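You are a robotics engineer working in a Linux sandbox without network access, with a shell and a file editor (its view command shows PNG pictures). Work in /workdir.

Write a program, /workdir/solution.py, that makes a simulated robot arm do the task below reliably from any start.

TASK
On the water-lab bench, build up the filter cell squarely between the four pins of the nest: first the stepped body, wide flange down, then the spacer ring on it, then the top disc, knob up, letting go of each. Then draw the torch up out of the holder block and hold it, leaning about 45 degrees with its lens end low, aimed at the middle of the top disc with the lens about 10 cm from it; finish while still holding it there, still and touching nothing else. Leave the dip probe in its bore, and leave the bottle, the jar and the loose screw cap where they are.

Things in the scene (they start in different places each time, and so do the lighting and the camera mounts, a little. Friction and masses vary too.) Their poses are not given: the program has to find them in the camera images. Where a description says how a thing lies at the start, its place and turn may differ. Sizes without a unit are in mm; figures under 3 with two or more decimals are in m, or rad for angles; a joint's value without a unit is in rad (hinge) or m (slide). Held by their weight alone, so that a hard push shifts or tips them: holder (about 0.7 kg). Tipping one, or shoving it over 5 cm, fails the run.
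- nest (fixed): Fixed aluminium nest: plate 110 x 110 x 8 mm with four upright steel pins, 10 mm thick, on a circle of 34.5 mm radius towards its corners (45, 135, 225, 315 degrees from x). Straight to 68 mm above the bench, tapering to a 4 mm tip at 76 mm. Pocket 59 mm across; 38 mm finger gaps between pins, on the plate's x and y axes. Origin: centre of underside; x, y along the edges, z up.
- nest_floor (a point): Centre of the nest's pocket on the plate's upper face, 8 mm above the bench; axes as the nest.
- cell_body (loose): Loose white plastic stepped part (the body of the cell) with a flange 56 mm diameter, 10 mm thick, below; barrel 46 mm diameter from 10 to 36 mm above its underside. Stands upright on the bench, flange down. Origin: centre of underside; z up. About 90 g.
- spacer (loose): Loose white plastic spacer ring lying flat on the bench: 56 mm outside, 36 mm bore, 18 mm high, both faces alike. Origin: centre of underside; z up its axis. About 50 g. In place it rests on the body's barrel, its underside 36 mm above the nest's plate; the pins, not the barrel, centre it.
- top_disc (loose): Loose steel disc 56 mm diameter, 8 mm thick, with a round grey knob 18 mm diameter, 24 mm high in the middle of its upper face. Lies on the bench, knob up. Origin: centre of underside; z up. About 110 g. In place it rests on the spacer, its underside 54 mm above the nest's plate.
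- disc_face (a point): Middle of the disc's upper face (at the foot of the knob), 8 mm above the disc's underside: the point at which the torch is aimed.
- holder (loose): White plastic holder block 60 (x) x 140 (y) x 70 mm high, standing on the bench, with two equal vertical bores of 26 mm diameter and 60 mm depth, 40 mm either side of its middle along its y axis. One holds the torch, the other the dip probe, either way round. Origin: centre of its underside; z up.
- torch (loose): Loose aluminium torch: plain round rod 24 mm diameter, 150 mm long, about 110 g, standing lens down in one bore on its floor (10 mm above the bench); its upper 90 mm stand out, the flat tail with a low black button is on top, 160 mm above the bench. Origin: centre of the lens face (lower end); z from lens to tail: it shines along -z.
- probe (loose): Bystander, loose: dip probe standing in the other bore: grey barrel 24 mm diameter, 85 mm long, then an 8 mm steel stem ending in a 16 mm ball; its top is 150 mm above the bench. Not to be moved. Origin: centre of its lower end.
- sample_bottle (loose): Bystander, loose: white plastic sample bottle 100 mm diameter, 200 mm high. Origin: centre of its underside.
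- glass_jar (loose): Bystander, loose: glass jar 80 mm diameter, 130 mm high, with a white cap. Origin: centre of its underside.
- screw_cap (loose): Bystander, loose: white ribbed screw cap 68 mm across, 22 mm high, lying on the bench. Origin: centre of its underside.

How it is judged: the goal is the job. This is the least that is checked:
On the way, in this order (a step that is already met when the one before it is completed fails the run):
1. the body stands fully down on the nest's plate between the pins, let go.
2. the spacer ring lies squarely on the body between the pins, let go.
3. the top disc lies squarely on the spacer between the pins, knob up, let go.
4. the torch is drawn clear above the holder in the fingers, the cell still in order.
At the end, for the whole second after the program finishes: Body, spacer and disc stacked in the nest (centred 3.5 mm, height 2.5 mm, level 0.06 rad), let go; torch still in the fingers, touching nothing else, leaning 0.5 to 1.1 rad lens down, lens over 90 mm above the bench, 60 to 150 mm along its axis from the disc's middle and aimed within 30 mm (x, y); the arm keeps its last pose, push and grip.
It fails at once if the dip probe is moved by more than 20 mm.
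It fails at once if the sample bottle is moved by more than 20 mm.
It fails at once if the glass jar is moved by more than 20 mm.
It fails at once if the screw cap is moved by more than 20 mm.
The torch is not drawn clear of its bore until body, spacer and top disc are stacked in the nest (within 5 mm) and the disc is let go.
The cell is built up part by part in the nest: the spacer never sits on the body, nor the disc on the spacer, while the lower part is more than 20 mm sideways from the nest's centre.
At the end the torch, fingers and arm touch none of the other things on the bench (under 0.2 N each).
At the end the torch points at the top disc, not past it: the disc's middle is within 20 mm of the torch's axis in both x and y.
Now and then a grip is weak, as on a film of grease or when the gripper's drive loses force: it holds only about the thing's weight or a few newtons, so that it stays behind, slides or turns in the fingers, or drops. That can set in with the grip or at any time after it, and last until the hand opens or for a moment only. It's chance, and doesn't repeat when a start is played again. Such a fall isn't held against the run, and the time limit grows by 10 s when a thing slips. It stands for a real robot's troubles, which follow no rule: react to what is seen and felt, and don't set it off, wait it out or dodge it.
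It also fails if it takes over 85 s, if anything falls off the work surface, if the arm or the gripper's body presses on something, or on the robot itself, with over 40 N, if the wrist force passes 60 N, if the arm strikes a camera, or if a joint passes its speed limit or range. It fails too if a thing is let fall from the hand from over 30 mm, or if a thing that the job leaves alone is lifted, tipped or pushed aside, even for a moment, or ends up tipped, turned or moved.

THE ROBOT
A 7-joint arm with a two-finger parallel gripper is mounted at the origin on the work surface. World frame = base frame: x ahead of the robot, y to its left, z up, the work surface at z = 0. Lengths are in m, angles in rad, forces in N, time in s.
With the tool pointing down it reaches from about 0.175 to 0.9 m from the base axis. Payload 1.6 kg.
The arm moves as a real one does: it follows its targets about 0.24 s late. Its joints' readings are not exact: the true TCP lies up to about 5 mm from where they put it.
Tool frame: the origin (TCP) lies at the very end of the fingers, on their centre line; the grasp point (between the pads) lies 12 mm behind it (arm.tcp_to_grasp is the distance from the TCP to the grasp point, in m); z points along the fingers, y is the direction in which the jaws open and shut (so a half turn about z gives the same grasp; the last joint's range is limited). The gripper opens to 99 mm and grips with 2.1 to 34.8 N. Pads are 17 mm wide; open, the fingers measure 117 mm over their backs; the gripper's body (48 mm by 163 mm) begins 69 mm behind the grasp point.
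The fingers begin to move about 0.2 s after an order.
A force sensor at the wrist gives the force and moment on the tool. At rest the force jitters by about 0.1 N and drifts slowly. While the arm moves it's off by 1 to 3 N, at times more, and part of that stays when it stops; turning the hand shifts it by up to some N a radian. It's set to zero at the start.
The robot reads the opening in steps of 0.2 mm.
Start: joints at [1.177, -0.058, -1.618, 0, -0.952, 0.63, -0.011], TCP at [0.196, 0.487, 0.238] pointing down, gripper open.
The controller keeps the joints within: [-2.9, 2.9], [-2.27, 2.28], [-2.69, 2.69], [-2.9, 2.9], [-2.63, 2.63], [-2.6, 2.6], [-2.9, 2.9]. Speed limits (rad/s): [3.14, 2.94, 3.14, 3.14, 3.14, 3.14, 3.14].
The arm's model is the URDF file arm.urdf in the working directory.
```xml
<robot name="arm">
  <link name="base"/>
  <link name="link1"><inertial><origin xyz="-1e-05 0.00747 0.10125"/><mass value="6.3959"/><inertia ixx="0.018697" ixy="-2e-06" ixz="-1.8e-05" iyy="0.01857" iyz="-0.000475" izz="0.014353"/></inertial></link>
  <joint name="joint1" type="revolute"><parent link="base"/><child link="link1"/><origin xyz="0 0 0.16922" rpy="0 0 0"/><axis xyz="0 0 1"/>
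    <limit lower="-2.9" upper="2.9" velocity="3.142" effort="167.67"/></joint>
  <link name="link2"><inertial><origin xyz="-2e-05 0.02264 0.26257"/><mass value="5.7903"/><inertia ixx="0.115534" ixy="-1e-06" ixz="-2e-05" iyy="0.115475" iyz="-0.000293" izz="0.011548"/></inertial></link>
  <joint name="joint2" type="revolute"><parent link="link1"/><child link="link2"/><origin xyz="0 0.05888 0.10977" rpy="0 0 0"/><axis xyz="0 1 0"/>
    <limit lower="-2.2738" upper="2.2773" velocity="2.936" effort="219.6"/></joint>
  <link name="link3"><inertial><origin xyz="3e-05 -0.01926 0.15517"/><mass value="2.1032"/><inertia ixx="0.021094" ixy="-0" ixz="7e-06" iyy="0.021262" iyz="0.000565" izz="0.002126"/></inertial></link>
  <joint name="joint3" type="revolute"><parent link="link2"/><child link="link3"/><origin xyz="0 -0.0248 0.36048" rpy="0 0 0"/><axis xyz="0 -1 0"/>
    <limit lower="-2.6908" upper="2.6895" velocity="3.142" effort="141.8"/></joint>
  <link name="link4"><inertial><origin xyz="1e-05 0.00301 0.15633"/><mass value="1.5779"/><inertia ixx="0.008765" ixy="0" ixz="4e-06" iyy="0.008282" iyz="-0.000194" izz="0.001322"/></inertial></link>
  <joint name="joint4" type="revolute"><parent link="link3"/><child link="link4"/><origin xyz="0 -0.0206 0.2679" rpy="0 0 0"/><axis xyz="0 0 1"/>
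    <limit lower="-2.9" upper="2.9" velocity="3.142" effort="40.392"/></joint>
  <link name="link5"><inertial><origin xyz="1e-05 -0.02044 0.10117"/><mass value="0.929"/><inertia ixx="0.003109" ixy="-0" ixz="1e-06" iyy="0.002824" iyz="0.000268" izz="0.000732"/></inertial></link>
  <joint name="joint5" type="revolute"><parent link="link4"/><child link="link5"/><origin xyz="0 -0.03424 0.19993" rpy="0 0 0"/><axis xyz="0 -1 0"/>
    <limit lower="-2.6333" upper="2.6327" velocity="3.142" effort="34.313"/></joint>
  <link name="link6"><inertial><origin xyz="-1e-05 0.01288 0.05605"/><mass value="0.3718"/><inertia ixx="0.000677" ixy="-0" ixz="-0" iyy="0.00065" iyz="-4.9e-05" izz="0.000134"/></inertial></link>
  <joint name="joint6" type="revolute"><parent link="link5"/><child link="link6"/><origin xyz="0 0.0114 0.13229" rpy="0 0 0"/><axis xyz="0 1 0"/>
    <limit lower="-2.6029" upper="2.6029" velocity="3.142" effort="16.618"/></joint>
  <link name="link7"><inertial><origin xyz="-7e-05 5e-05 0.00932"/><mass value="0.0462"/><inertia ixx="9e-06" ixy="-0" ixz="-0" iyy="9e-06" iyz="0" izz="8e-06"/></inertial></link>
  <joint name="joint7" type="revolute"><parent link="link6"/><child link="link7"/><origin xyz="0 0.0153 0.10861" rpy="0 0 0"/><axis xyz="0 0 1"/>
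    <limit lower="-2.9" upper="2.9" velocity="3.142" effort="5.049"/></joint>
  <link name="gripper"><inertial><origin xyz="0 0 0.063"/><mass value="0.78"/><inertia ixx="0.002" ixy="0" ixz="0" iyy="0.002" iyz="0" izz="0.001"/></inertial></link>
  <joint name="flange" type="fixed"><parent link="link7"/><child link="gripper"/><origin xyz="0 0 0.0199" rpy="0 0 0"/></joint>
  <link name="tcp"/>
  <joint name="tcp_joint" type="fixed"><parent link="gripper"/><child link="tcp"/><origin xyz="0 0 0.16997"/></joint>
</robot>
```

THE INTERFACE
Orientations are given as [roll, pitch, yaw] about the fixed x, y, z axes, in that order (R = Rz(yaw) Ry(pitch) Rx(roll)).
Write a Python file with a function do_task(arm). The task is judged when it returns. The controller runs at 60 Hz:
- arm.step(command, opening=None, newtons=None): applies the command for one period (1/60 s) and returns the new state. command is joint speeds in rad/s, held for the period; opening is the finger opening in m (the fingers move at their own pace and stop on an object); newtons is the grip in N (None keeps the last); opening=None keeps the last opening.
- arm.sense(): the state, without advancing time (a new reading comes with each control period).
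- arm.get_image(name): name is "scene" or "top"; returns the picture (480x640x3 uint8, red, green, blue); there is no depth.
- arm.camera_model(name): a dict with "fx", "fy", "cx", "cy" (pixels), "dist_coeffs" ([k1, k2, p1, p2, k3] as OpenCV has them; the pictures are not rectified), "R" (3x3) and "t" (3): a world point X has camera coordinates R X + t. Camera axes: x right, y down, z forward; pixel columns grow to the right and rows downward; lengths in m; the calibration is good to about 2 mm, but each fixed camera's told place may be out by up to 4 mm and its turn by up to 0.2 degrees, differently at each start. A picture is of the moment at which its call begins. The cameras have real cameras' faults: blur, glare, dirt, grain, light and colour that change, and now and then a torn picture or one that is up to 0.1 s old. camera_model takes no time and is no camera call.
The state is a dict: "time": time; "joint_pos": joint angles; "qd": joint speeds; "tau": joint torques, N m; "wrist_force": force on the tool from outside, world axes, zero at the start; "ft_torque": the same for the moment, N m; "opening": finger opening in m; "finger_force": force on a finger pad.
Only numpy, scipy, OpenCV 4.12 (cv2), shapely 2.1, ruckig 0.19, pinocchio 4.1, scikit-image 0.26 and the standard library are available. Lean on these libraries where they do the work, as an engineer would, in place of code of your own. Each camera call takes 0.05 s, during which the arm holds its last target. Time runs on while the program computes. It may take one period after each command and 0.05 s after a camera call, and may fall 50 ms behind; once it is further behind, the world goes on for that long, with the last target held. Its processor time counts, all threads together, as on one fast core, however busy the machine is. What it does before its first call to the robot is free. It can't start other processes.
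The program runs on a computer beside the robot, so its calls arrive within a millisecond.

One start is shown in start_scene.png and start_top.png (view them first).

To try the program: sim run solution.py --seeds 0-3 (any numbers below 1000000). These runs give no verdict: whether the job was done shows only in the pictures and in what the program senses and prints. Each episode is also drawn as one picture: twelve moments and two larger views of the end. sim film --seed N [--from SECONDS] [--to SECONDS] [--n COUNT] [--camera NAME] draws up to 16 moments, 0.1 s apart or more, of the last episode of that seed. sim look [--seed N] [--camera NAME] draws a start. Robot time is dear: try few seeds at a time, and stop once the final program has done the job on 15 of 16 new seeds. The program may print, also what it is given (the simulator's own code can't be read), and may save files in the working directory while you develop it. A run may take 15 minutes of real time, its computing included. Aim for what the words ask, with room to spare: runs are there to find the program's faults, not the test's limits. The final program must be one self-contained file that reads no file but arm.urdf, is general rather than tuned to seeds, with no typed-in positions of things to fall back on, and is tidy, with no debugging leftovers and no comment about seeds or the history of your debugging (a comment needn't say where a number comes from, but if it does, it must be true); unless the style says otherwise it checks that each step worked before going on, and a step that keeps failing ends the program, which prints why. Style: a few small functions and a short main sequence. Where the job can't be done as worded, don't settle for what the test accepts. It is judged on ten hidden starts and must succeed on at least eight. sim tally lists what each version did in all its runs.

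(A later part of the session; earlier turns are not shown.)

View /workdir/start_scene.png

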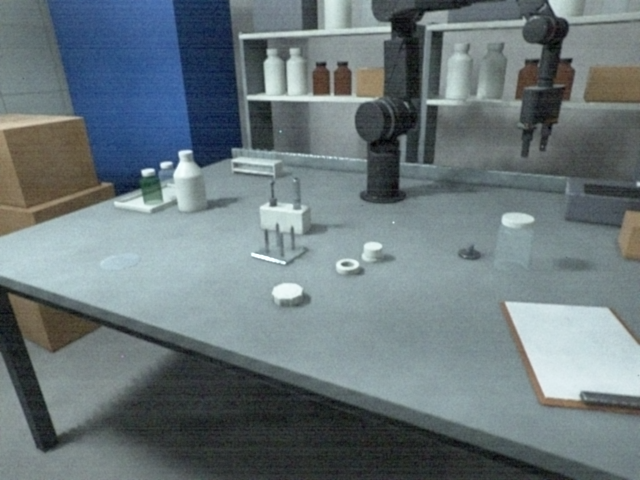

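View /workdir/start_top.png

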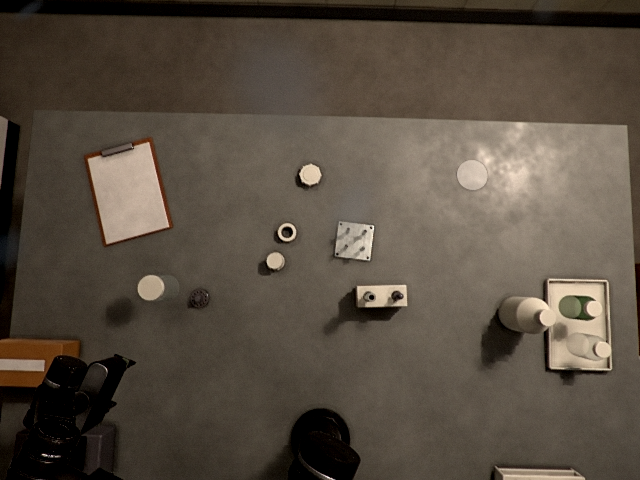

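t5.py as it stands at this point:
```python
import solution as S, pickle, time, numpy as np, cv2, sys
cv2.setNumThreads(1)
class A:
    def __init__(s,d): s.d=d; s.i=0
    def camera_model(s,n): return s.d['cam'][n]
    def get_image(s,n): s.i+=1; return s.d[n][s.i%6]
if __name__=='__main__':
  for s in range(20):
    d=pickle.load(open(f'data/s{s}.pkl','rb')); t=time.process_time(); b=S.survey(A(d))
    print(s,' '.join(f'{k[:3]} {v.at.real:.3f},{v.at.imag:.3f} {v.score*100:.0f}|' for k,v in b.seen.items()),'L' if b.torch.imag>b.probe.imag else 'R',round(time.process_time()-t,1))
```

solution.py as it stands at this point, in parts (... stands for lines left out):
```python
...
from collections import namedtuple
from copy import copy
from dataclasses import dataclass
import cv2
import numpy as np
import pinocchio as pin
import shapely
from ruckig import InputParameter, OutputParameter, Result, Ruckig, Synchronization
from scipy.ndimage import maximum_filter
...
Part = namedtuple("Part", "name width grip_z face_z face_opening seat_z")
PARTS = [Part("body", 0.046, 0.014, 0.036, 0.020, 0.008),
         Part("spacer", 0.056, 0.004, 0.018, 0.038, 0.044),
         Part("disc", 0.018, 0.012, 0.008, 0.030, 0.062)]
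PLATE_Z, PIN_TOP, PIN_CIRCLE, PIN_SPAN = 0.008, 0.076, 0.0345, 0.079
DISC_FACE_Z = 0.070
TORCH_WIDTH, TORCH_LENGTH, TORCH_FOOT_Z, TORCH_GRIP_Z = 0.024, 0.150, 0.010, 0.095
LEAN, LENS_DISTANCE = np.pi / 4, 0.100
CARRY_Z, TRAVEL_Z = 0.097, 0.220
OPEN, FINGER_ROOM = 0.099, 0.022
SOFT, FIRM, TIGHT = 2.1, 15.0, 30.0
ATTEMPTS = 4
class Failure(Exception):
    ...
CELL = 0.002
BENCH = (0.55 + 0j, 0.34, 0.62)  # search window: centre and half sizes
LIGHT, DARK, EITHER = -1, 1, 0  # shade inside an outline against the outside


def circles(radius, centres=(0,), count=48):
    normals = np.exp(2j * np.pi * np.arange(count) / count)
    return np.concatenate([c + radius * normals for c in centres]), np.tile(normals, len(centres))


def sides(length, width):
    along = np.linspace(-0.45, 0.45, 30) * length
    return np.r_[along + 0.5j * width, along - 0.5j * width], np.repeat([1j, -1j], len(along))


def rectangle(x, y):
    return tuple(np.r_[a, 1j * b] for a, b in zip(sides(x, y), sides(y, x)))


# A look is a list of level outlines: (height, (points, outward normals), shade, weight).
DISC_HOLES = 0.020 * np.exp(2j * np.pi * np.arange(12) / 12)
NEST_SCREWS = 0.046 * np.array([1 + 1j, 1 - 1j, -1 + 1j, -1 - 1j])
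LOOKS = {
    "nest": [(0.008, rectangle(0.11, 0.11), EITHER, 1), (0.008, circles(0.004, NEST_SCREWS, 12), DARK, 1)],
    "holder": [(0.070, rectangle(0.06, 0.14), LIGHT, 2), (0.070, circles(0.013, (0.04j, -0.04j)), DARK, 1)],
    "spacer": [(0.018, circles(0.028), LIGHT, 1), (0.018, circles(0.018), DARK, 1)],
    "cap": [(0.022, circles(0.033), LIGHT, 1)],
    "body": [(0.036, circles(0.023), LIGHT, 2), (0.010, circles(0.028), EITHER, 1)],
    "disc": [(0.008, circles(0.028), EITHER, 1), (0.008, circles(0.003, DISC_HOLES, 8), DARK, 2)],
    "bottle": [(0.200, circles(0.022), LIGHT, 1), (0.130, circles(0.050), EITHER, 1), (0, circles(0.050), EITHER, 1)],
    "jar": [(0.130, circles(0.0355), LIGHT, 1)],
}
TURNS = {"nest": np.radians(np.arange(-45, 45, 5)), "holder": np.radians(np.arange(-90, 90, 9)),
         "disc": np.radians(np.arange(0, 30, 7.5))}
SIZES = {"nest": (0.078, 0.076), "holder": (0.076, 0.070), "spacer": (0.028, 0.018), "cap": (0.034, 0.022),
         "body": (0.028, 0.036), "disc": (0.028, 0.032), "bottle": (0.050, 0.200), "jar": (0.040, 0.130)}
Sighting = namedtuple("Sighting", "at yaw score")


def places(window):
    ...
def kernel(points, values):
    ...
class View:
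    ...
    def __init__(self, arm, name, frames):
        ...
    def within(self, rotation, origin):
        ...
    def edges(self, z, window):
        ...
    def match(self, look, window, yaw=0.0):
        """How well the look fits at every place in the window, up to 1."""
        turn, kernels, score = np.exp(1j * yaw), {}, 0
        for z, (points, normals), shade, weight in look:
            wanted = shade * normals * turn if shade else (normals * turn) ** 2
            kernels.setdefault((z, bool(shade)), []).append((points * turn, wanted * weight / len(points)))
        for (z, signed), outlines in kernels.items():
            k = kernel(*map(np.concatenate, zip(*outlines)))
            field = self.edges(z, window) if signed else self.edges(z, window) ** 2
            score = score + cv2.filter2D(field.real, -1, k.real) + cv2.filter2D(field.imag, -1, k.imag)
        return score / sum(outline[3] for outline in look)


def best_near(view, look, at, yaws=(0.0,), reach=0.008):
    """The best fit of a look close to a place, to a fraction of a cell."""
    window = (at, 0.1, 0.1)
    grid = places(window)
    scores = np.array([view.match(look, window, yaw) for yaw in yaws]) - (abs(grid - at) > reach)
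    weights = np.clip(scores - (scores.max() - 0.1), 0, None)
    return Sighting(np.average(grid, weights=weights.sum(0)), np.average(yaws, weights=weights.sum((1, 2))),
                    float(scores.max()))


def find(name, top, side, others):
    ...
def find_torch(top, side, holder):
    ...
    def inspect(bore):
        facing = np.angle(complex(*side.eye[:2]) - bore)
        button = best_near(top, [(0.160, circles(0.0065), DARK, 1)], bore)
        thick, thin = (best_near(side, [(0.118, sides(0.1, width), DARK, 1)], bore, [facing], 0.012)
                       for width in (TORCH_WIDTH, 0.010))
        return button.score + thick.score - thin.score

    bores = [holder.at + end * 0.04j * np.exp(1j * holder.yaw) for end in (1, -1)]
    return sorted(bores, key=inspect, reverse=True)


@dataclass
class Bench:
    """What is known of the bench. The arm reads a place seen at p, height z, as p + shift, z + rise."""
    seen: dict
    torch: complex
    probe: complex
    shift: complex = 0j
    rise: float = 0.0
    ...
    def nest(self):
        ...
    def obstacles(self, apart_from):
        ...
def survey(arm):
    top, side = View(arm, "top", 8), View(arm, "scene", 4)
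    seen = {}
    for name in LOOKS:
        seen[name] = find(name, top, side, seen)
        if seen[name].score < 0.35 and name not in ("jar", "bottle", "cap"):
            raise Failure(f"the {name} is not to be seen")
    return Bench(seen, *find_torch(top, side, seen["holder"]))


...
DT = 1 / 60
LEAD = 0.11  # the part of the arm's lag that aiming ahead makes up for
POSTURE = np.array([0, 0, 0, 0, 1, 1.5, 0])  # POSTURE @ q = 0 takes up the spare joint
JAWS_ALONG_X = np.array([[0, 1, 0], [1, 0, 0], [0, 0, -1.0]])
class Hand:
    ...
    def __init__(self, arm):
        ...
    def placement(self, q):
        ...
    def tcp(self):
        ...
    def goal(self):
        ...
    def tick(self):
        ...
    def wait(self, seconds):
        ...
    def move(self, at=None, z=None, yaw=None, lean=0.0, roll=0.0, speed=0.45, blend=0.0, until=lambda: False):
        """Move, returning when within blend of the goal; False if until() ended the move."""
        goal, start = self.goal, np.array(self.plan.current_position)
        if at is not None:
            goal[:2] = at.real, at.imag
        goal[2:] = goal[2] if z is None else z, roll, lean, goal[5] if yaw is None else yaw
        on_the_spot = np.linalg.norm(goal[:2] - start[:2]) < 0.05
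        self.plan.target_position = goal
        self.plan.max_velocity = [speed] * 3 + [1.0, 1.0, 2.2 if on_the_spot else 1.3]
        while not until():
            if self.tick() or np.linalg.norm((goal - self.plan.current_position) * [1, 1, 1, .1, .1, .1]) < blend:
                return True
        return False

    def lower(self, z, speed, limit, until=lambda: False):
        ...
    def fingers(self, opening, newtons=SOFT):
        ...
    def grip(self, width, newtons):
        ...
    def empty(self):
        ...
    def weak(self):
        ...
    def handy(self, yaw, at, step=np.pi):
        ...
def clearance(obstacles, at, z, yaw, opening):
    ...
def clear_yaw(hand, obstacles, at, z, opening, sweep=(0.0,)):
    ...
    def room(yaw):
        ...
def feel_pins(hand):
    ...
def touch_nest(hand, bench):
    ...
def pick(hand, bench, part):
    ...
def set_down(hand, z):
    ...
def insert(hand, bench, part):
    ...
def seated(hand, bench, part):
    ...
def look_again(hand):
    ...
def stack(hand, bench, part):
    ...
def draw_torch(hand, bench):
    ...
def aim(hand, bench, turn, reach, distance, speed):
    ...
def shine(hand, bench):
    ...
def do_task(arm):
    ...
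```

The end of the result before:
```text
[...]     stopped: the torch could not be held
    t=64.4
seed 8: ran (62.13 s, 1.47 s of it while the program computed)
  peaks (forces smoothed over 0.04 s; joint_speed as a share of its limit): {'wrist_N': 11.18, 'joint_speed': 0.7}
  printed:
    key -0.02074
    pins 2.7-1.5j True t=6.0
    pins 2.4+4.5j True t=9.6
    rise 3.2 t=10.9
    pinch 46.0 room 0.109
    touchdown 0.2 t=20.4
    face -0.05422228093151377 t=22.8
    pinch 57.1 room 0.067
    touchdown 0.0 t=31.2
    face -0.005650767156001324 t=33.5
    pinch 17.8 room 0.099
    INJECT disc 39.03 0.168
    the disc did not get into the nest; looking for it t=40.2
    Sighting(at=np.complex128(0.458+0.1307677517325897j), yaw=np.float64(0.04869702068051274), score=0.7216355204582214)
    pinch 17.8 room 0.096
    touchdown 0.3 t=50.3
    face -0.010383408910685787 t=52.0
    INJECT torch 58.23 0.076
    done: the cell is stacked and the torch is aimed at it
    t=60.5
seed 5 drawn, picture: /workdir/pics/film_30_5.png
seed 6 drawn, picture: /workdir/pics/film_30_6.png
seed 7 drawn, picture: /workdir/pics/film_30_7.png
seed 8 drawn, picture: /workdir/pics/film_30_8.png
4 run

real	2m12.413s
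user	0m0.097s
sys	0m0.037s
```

```bash
cd /workdir; cat > z3.py <<'E'
import numpy as np,cv2,pickle,sys
rows=[]
for s in map(int,sys.argv[1:]):
    d=pickle.load(open(f'logs/s{s}.pkl','rb'))
    a=np.mean([i for t,k,i in d['im'][-6:] if k=='top'],0).astype(np.uint8)[120:360,150:500]
    b=np.mean([i for t,k,i in d['im'][-6:] if k=='scene'],0).astype(np.uint8)[110:350,150:500]
    rows.append(cv2.resize(np.hstack([a,b]),None,fx=2.6,fy=2.6,interpolation=cv2.INTER_CUBIC))
cv2.imwrite('pics/z.png',np.vstack(rows)[...,::-1])
E
python3 z3.py 6 7 8; sim film --seed 7 --from 58.9 --to 62 --n 16 --camera top
```

View /workdir/pics/z.png

```text
picture: /workdir/pics/part_0_7.png
```

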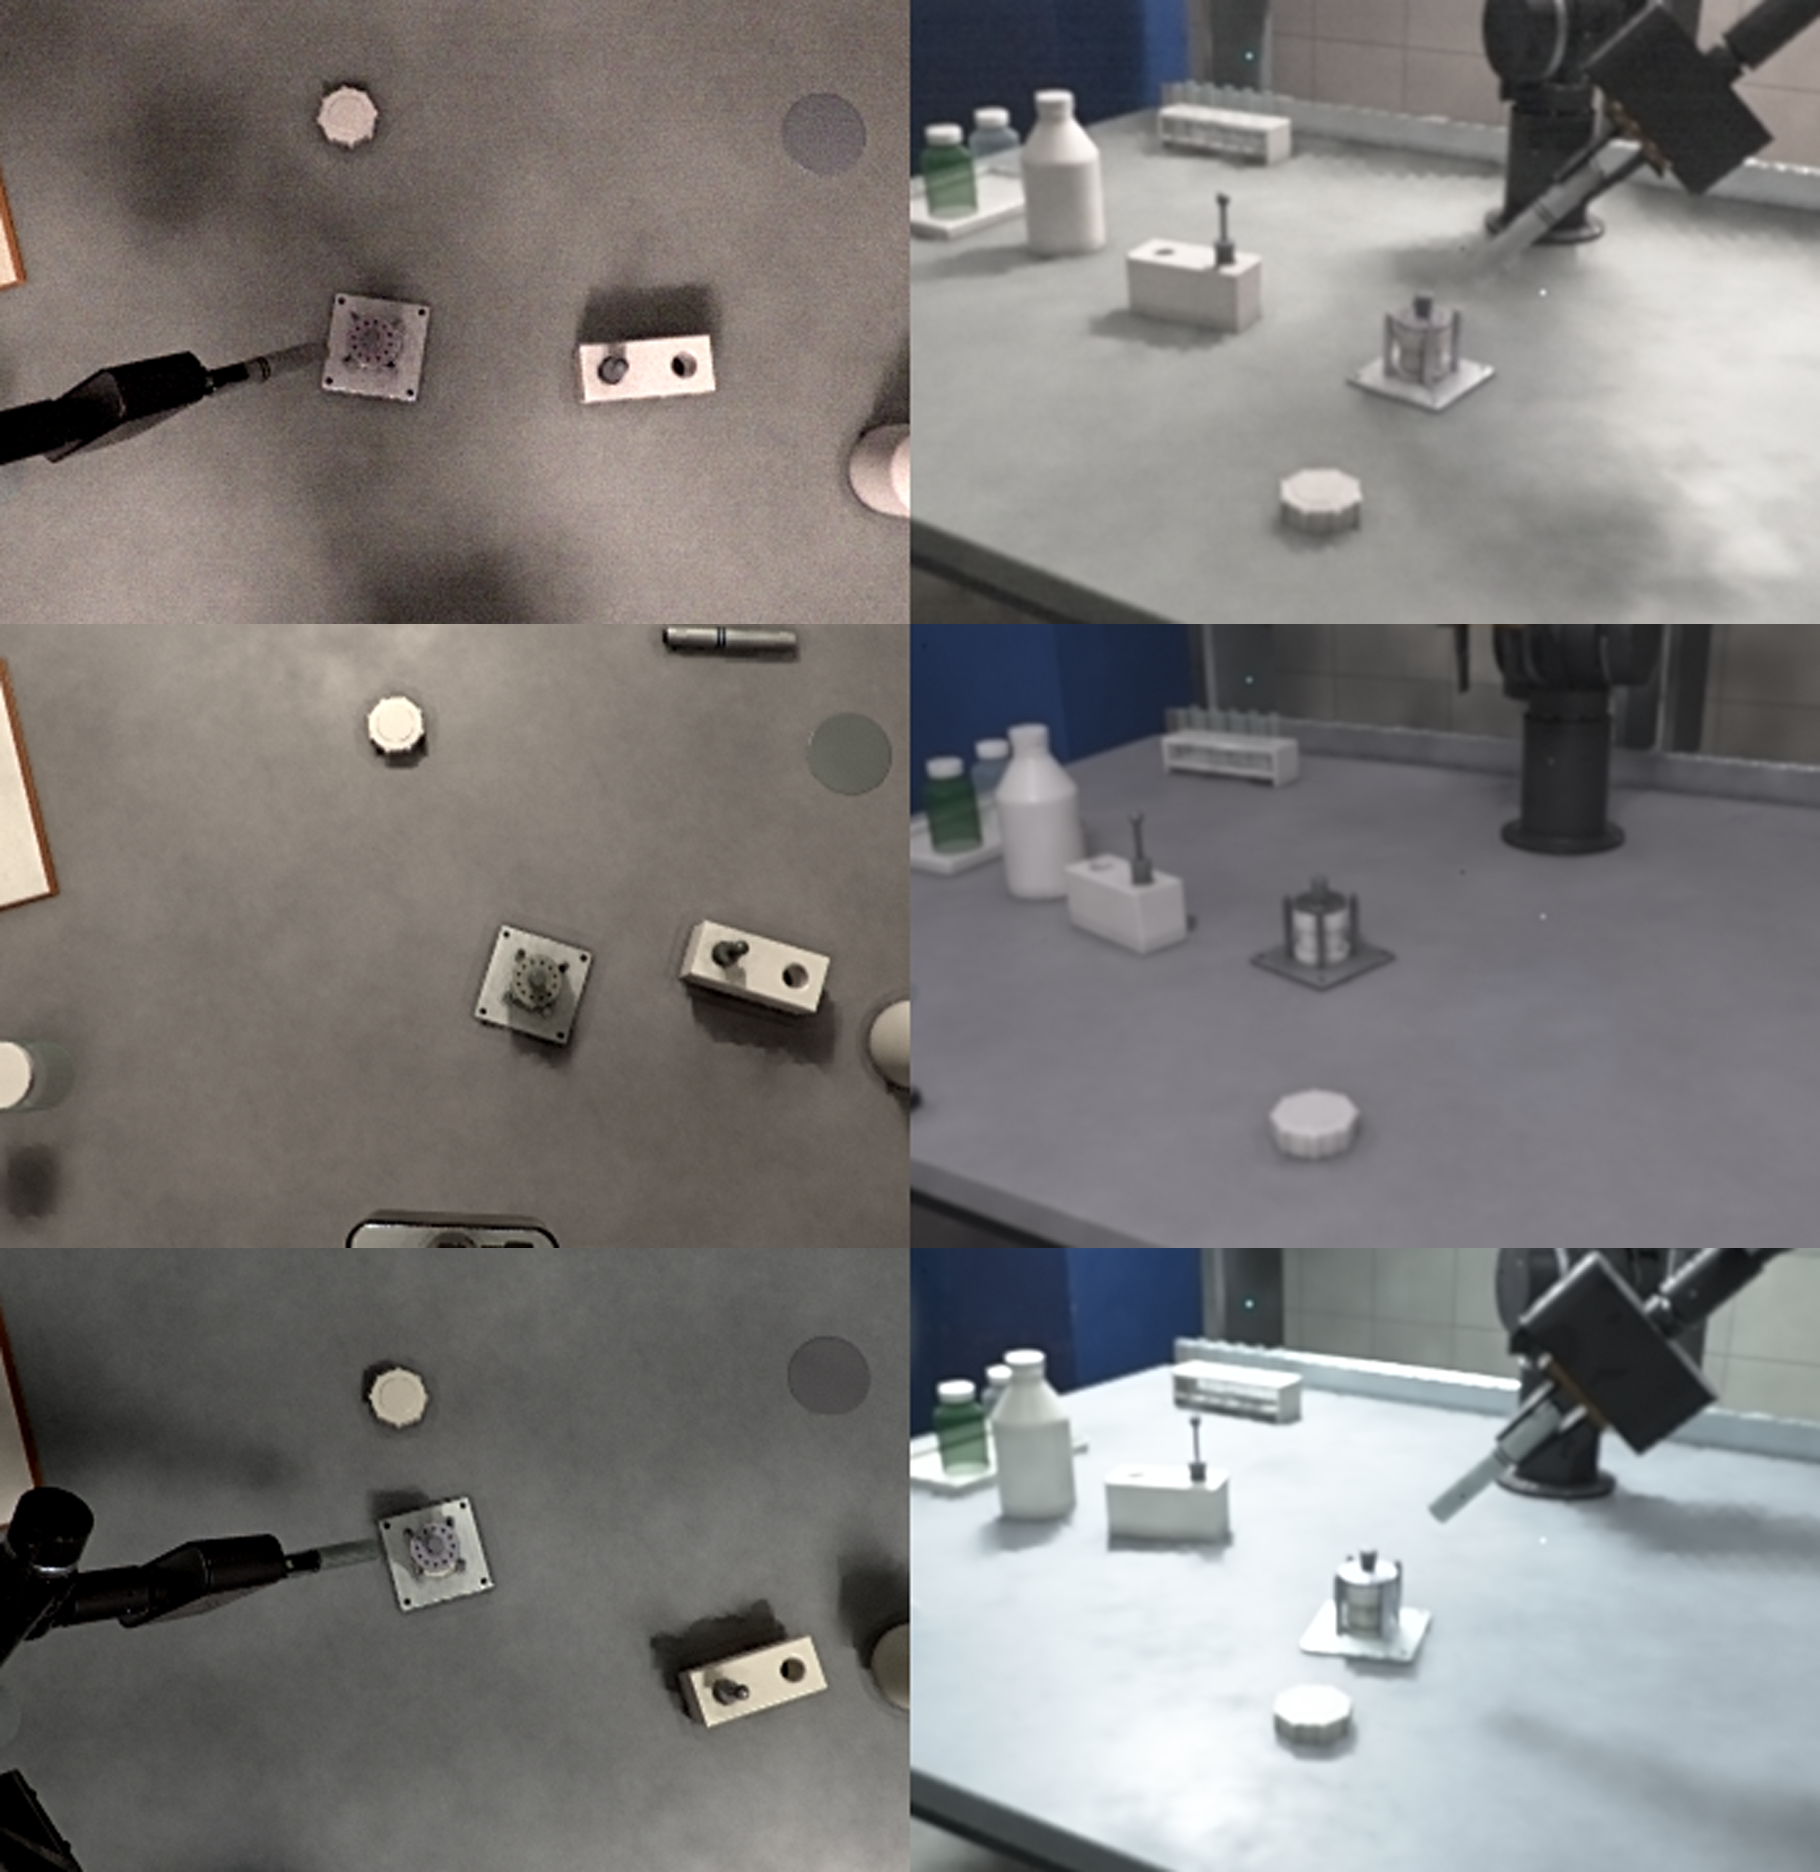

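View /workdir/pics/part_0_7.png

```bash
cd /workdir; cat > z4.py <<'E'
import numpy as np,cv2,pickle
d=pickle.load(open('logs/s7.pkl','rb')); ts=sorted({t for t,k,i in d['im']}); print(ts)
r=[]
for t0 in ts[-2:]:
    a=np.mean([i for t,k,i in d['im'] if k=='top' and t==t0],0).astype(np.uint8)[105:205,380:500]; r.append(cv2.resize(a,None,fx=7,fy=7,interpolation=cv2.INTER_CUBIC))
cv2.imwrite('pics/z.png',np.hstack(r)[...,::-1])
E
python3 z4.py
```

View /workdir/pics/z.png

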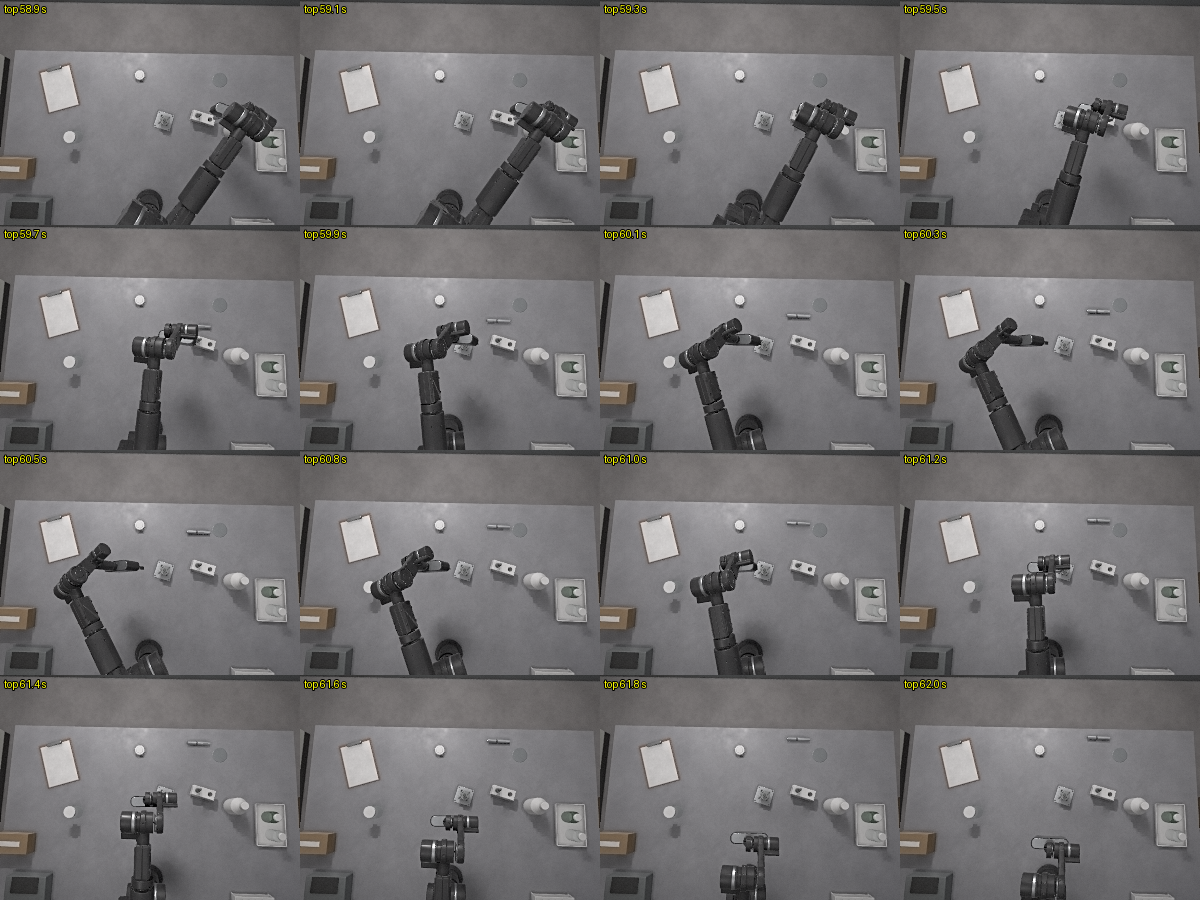

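```text
[0, 20.5583, 61.9333, 64.3667]
```

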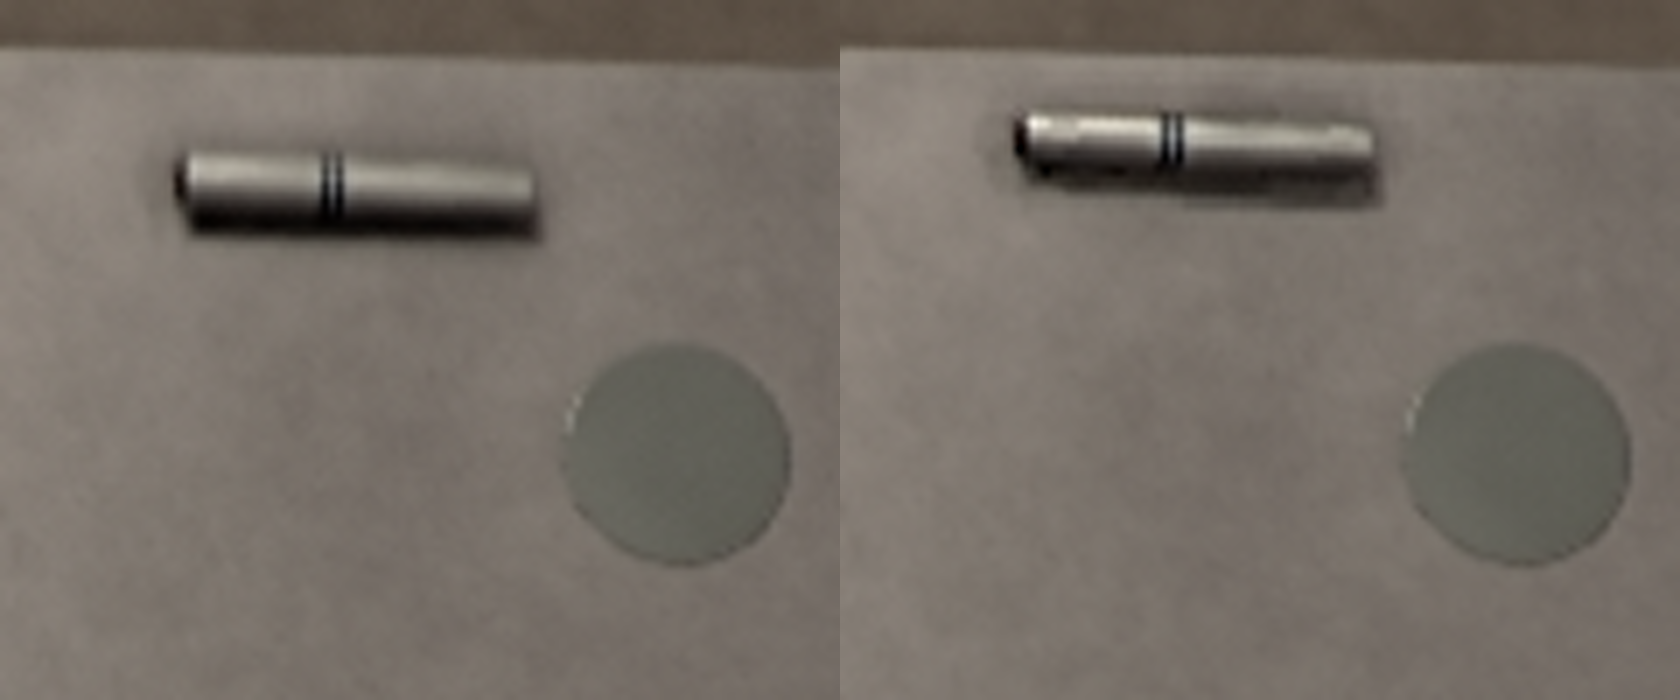

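```bash
cd /workdir; python3 - <<'E'
s=open('solution.py').read()
s=s.replace('''def sides(length, width):
    along = np.linspace(-0.45, 0.45, 30) * length
    return np.r_[along + 0.5j * width, along - 0.5j * width], np.repeat([1j, -1j], len(along))
''','''def sides(length, width, middle=0):
    along = middle + np.linspace(-0.45, 0.45, 30) * length
    return np.r_[along + 0.5j * width, along - 0.5j * width], np.repeat([1j, -1j], len(along))
''')
s=s.replace('''    "jar": [(0.130, circles(0.0355), LIGHT, 1)],
}''','''    "jar": [(0.130, circles(0.0355), LIGHT, 1)],
    "lying torch": [(0.012, sides(0.15, 0.024), EITHER, 2), (0.012, circles(0.004, (-0.078j,)), DARK, 0.5),
                    (0.012, sides(0.018, 0.010, -0.011j), DARK, 1)],
}
TORCH_BUTTON = [(0.160, circles(0.0065), DARK, 1)]
LENS_END = [(0, sides(0.06, 0.024, -0.03), EITHER, 2), (0, sides(0.03, 0.024, 0.025), EITHER, -1),
            (0, tuple(np.roll(a, 8)[:17] for a in circles(0.012)), EITHER, 1)]''')
s=s.replace('''(0.012, sides(0.15, 0.024), EITHER, 2), (0.012, circles(0.004, (-0.078j,)), DARK, 0.5),
                    (0.012, sides(0.018, 0.010, -0.011j), DARK, 1)]''','''(0.012, sides(0.15, 0.024), EITHER, 2), (0.012, circles(0.004, (-0.078,)), DARK, 0.5),
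                    (0.012, tuple(1j * a for a in sides(0.018, 0.010, 0.011j)), DARK, 1)]''')
s=s.replace('''"disc": np.radians(np.arange(0, 30, 7.5))}''','''"disc": np.radians(np.arange(0, 30, 7.5)), "lying torch": np.radians(np.arange(0, 360, 6))}''')
s=s.replace("[(0.160, circles(0.0065), DARK, 1)], bore)","TORCH_BUTTON, bore)")
s=s.replace("sum(outline[3] for outline in look)","sum(max(outline[3], 0) for outline in look)")
s=s.replace("window = (at, 0.1, 0.1)","window = (at, reach + 0.09, reach + 0.09)")
s=s.replace("    for name in LOOKS:\n","    for name in SIZES:\n")
s=s.replace('''        self.plan.target_position = goal
''','''        # Ruckig fails on differences as small as rounding errors, so these are removed.
        self.plan.target_position, self.plan.current_position = goal.round(7), start.round(7)
        self.plan.current_velocity = np.round(self.plan.current_velocity, 7)
        self.plan.current_acceleration = np.round(self.plan.current_acceleration, 7)
''')
s=s.replace('''@dataclass
class Bench:''','''def find_lens(view, pads, rotation, turn):
    """How the torch sits between the pads: its turn about the jaws' axis, its reach, and how sure that is."""
    window, fits = (0.11 + 0j, 0.11, 0.04), []
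    grid = places(window)
    possible = (abs(grid.imag) < 0.005) & (grid.real > 0.05) & (grid.real < 0.17)
    for angle in turn + np.radians(np.arange(-36, 37, 1.5)):
        along = rotation @ [0, np.sin(angle), -np.cos(angle)]
        across = np.cross(view.eye - pads, along)
        across /= np.linalg.norm(across)
        plane = view.within(np.column_stack([along, across, np.cross(along, across)]), pads)
        scores = plane.match(LENS_END, window)[possible]
        fits.append((angle, grid[possible][scores.argmax()].real, scores.max()))
    return max(fits, key=lambda fit: fit[2])


@dataclass
class Bench:''')
open('solution.py','w').write(s)
E
cat > t6.py <<'E'
import solution as S, pickle, time, numpy as np, cv2, sys, pinocchio as pin
cv2.setNumThreads(1)
class A:
    def __init__(s,d,t): s.d=d; s.i=0; s.t=t
    def camera_model(s,n): return s.d['cam'][n]
    def get_image(s,n): s.i+=1; l=[i for t,k,i in s.d['im'] if k==n and t==s.t]; return l[s.i%len(l)]
if __name__=='__main__':
  for s in map(int,sys.argv[1:]):
    d=pickle.load(open(f'logs/s{s}.pkl','rb')); L=d['L']; b=d['bench']
    for t in sorted({t for t,k,i in d['im']}):
        r=L[abs(L[:,0]-t).argmin()]
        if t>0 and abs(r[23])+abs(r[22])>.5:
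            R=pin.rpy.rpyToMatrix(r[22:25]); pads=r[4:7]+R@[0,0,.0115]-[b['shift'].real,b['shift'].imag,b['rise']]; o=''
            for n in('top','scene'):
                v=S.View(A(d,t),n,3); t0=time.process_time(); a,re,sc=S.find_lens(v,pads,R,0 if abs(r[23])>.5 else -np.sign(r[22])*np.pi/2); o+=f' {n} {np.degrees(a):.1f} {re*1000:.0f} {sc:.2f} ({time.process_time()-t0:.2f}s)'
            print(s,t,o)
E
python3 t6.py 0 1 2 3 4 6 8
cat > t7.py <<'E'
from t6 import *
d=pickle.load(open('logs/s7.pkl','rb')); b=d['bench']; seen={k:S.Sighting(*v) for k,v in b['seen'].items()}
for t in (61.9333,64.3667):
    top,side=S.View(A(d,t),'top',4),S.View(A(d,t),'scene',3)
    for n in('body','spacer','disc','lying torch'): print(t,n,S.find(n,top,side,seen))
    B=S.BENCH; S.BENCH=(.7+0j,.34,.62); t0=time.process_time(); print(S.find('lying torch',top,side,seen),time.process_time()-t0); S.BENCH=B
    print('button',S.best_near(top,S.TORCH_BUTTON,b['torch']))
import t5
for s in range(0,20,2):
    d=pickle.load(open(f'data/s{s}.pkl','rb')); a=t5.A(d); b=S.survey(a); top,side=S.View(a,'top',4),S.View(a,'scene',3)
    print(s,[(n,np.round((r:=S.find(n,top,side,b.seen)).at,2).item(),round(r.score,2)) for n in('body','spacer','disc','lying torch')],[round(S.best_near(top,S.TORCH_BUTTON,x).score,2) for x in(b.torch,b.probe)])
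E
OMP_NUM_THREADS=1 python3 t7.py
```

```text
0 53.3333  top 1.5 98 0.67 (0.88s) scene -1.5 92 0.45 (0.83s)
1 61.6  top 3.0 100 0.90 (0.80s) scene -12.0 90 0.48 (0.84s)
2 53.0  top 0.0 100 0.86 (0.73s) scene 18.0 118 0.82 (0.79s)
3 57.4  top 0.0 96 0.97 (0.81s) scene 9.0 100 0.63 (0.71s)
4 51.5667  top 0.0 100 0.65 (0.70s) scene 19.5 58 0.47 (0.65s)
6 66.9333  top -3.0 122 0.78 (0.80s) scene -3.0 118 0.74 (0.80s)
6 68.3667  top -4.5 124 0.44 (0.81s) scene 24.0 82 0.42 (0.79s)
8 59.1  top -3.0 102 0.83 (0.87s) scene -13.5 92 0.78 (0.77s)
8 60.5333  top -4.5 114 0.53 (0.75s) scene 12.0 112 0.96 (0.75s)
61.9333 body Sighting(at=np.complex128(0.8401011426101478+0.5643447507922014j), yaw=np.float64(0.0), score=0.4283614456653595)
61.9333 spacer Sighting(at=np.complex128(0.4215618492501192-0.4806230230207553j), yaw=np.float64(0.0), score=0.1310557723045349)
61.9333 disc Sighting(at=np.complex128(0.2122529827410812-3.421556406583503e-05j), yaw=np.float64(-0.0018053599747339005), score=0.164714053273201)
61.9333 lying torch Sighting(at=np.complex128(0.21199968895888094-0.10304820426087127j), yaw=np.float64(1.5169562737199722), score=0.33013418316841125)
Sighting(at=np.complex128(0.9131044559239269-0.30918305513245115j), yaw=np.float64(4.705862104475964), score=0.7991833090782166) 3.9929400379999995
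button Sighting(at=np.complex128(0.52388872071785-0.3716990312084081j), yaw=np.float64(0.0), score=0.505225419998169)
64.3667 body Sighting(at=np.complex128(0.8401793074676135+0.5644264010403164j), yaw=np.float64(0.0), score=0.428528755903244)
64.3667 spacer Sighting(at=np.complex128(0.42163234017019535-0.4808317887704888j), yaw=np.float64(0.0), score=0.1348997950553894)
64.3667 disc Sighting(at=np.complex128(0.46314880569522643-0.5954658477860967j), yaw=np.float64(0.12953784562893525), score=0.19049960374832153)
64.3667 lying torch Sighting(at=np.complex128(0.214634982870717-0.12196531388066024j), yaw=np.float64(4.591724624878776), score=0.4301205575466156)
Sighting(at=np.complex128(0.9368213570234354-0.30926472683811795j), yaw=np.float64(4.73908236263699), score=0.7328043580055237) 4.220891341999998
button Sighting(at=np.complex128(0.5239174740653998-0.37169903120840814j), yaw=np.float64(0.0), score=0.5085435509681702)
0 [('body', (0.49-0.56j), 0.68), ('spacer', (0.49-0.56j), 0.6), ('disc', (0.47+0.42j), 0.24), ('lying torch', (0.86+0.62j), 0.47)] [0.97, 0.53]
2 [('body', (0.85+0.57j), 0.41), ('spacer', (0.38-0.56j), 0.56), ('disc', (0.52-0.32j), 0.22), ('lying torch', (0.55-0.11j), 0.44)] [0.96, 0.51]
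4 [('body', (0.39-0.56j), 0.74), ('spacer', (0.39-0.57j), 0.52), ('disc', (0.58+0.01j), 0.24), ('lying torch', (0.7-0.25j), 0.48)] [0.99, 0.6]
6 [('body', (0.41-0.6j), 0.62), ('spacer', (0.53-0.29j), 0.44), ('disc', (0.52-0.29j), 0.23), ('lying torch', (0.7+0.49j), 0.41)] [0.97, 0.61]
8 [('body', (0.46-0.45j), 0.26), ('spacer', (0.53+0.06j), 0.22), ('disc', (0.46-0.42j), 0.23), ('lying torch', (0.61+0.07j), 0.42)] [0.98, 0.76]
10 [('body', (0.4-0.57j), 0.75), ('spacer', (0.4-0.58j), 0.55), ('disc', (0.56-0.22j), 0.24), ('lying torch', (0.6-0.18j), 0.4)] [0.98, 0.72]
12 [('body', (0.84+0.57j), 0.43), ('spacer', (0.57-0.07j), 0.16), ('disc', (0.48-0.61j), 0.16), ('lying torch', (0.63-0.12j), 0.45)] [0.99, 0.67]
14 [('body', (0.5-0.56j), 0.67), ('spacer', (0.5-0.56j), 0.51), ('disc', (0.7-0.25j), 0.23), ('lying torch', (0.63-0.18j), 0.33)] [0.98, 0.86]
16 [('body', (0.36-0.45j), 0.26), ('spacer', (0.35-0.49j), 0.23), ('disc', (0.66+0.04j), 0.24), ('lying torch', (0.45-0.38j), 0.44)] [0.93, 0.74]
18 [('body', (0.46-0.36j), 0.37), ('spacer', (0.4-0.34j), 0.09), ('disc', (0.63+0.14j), 0.2), ('lying torch', (0.7+0.12j), 0.42)] [0.97, 0.44]
```

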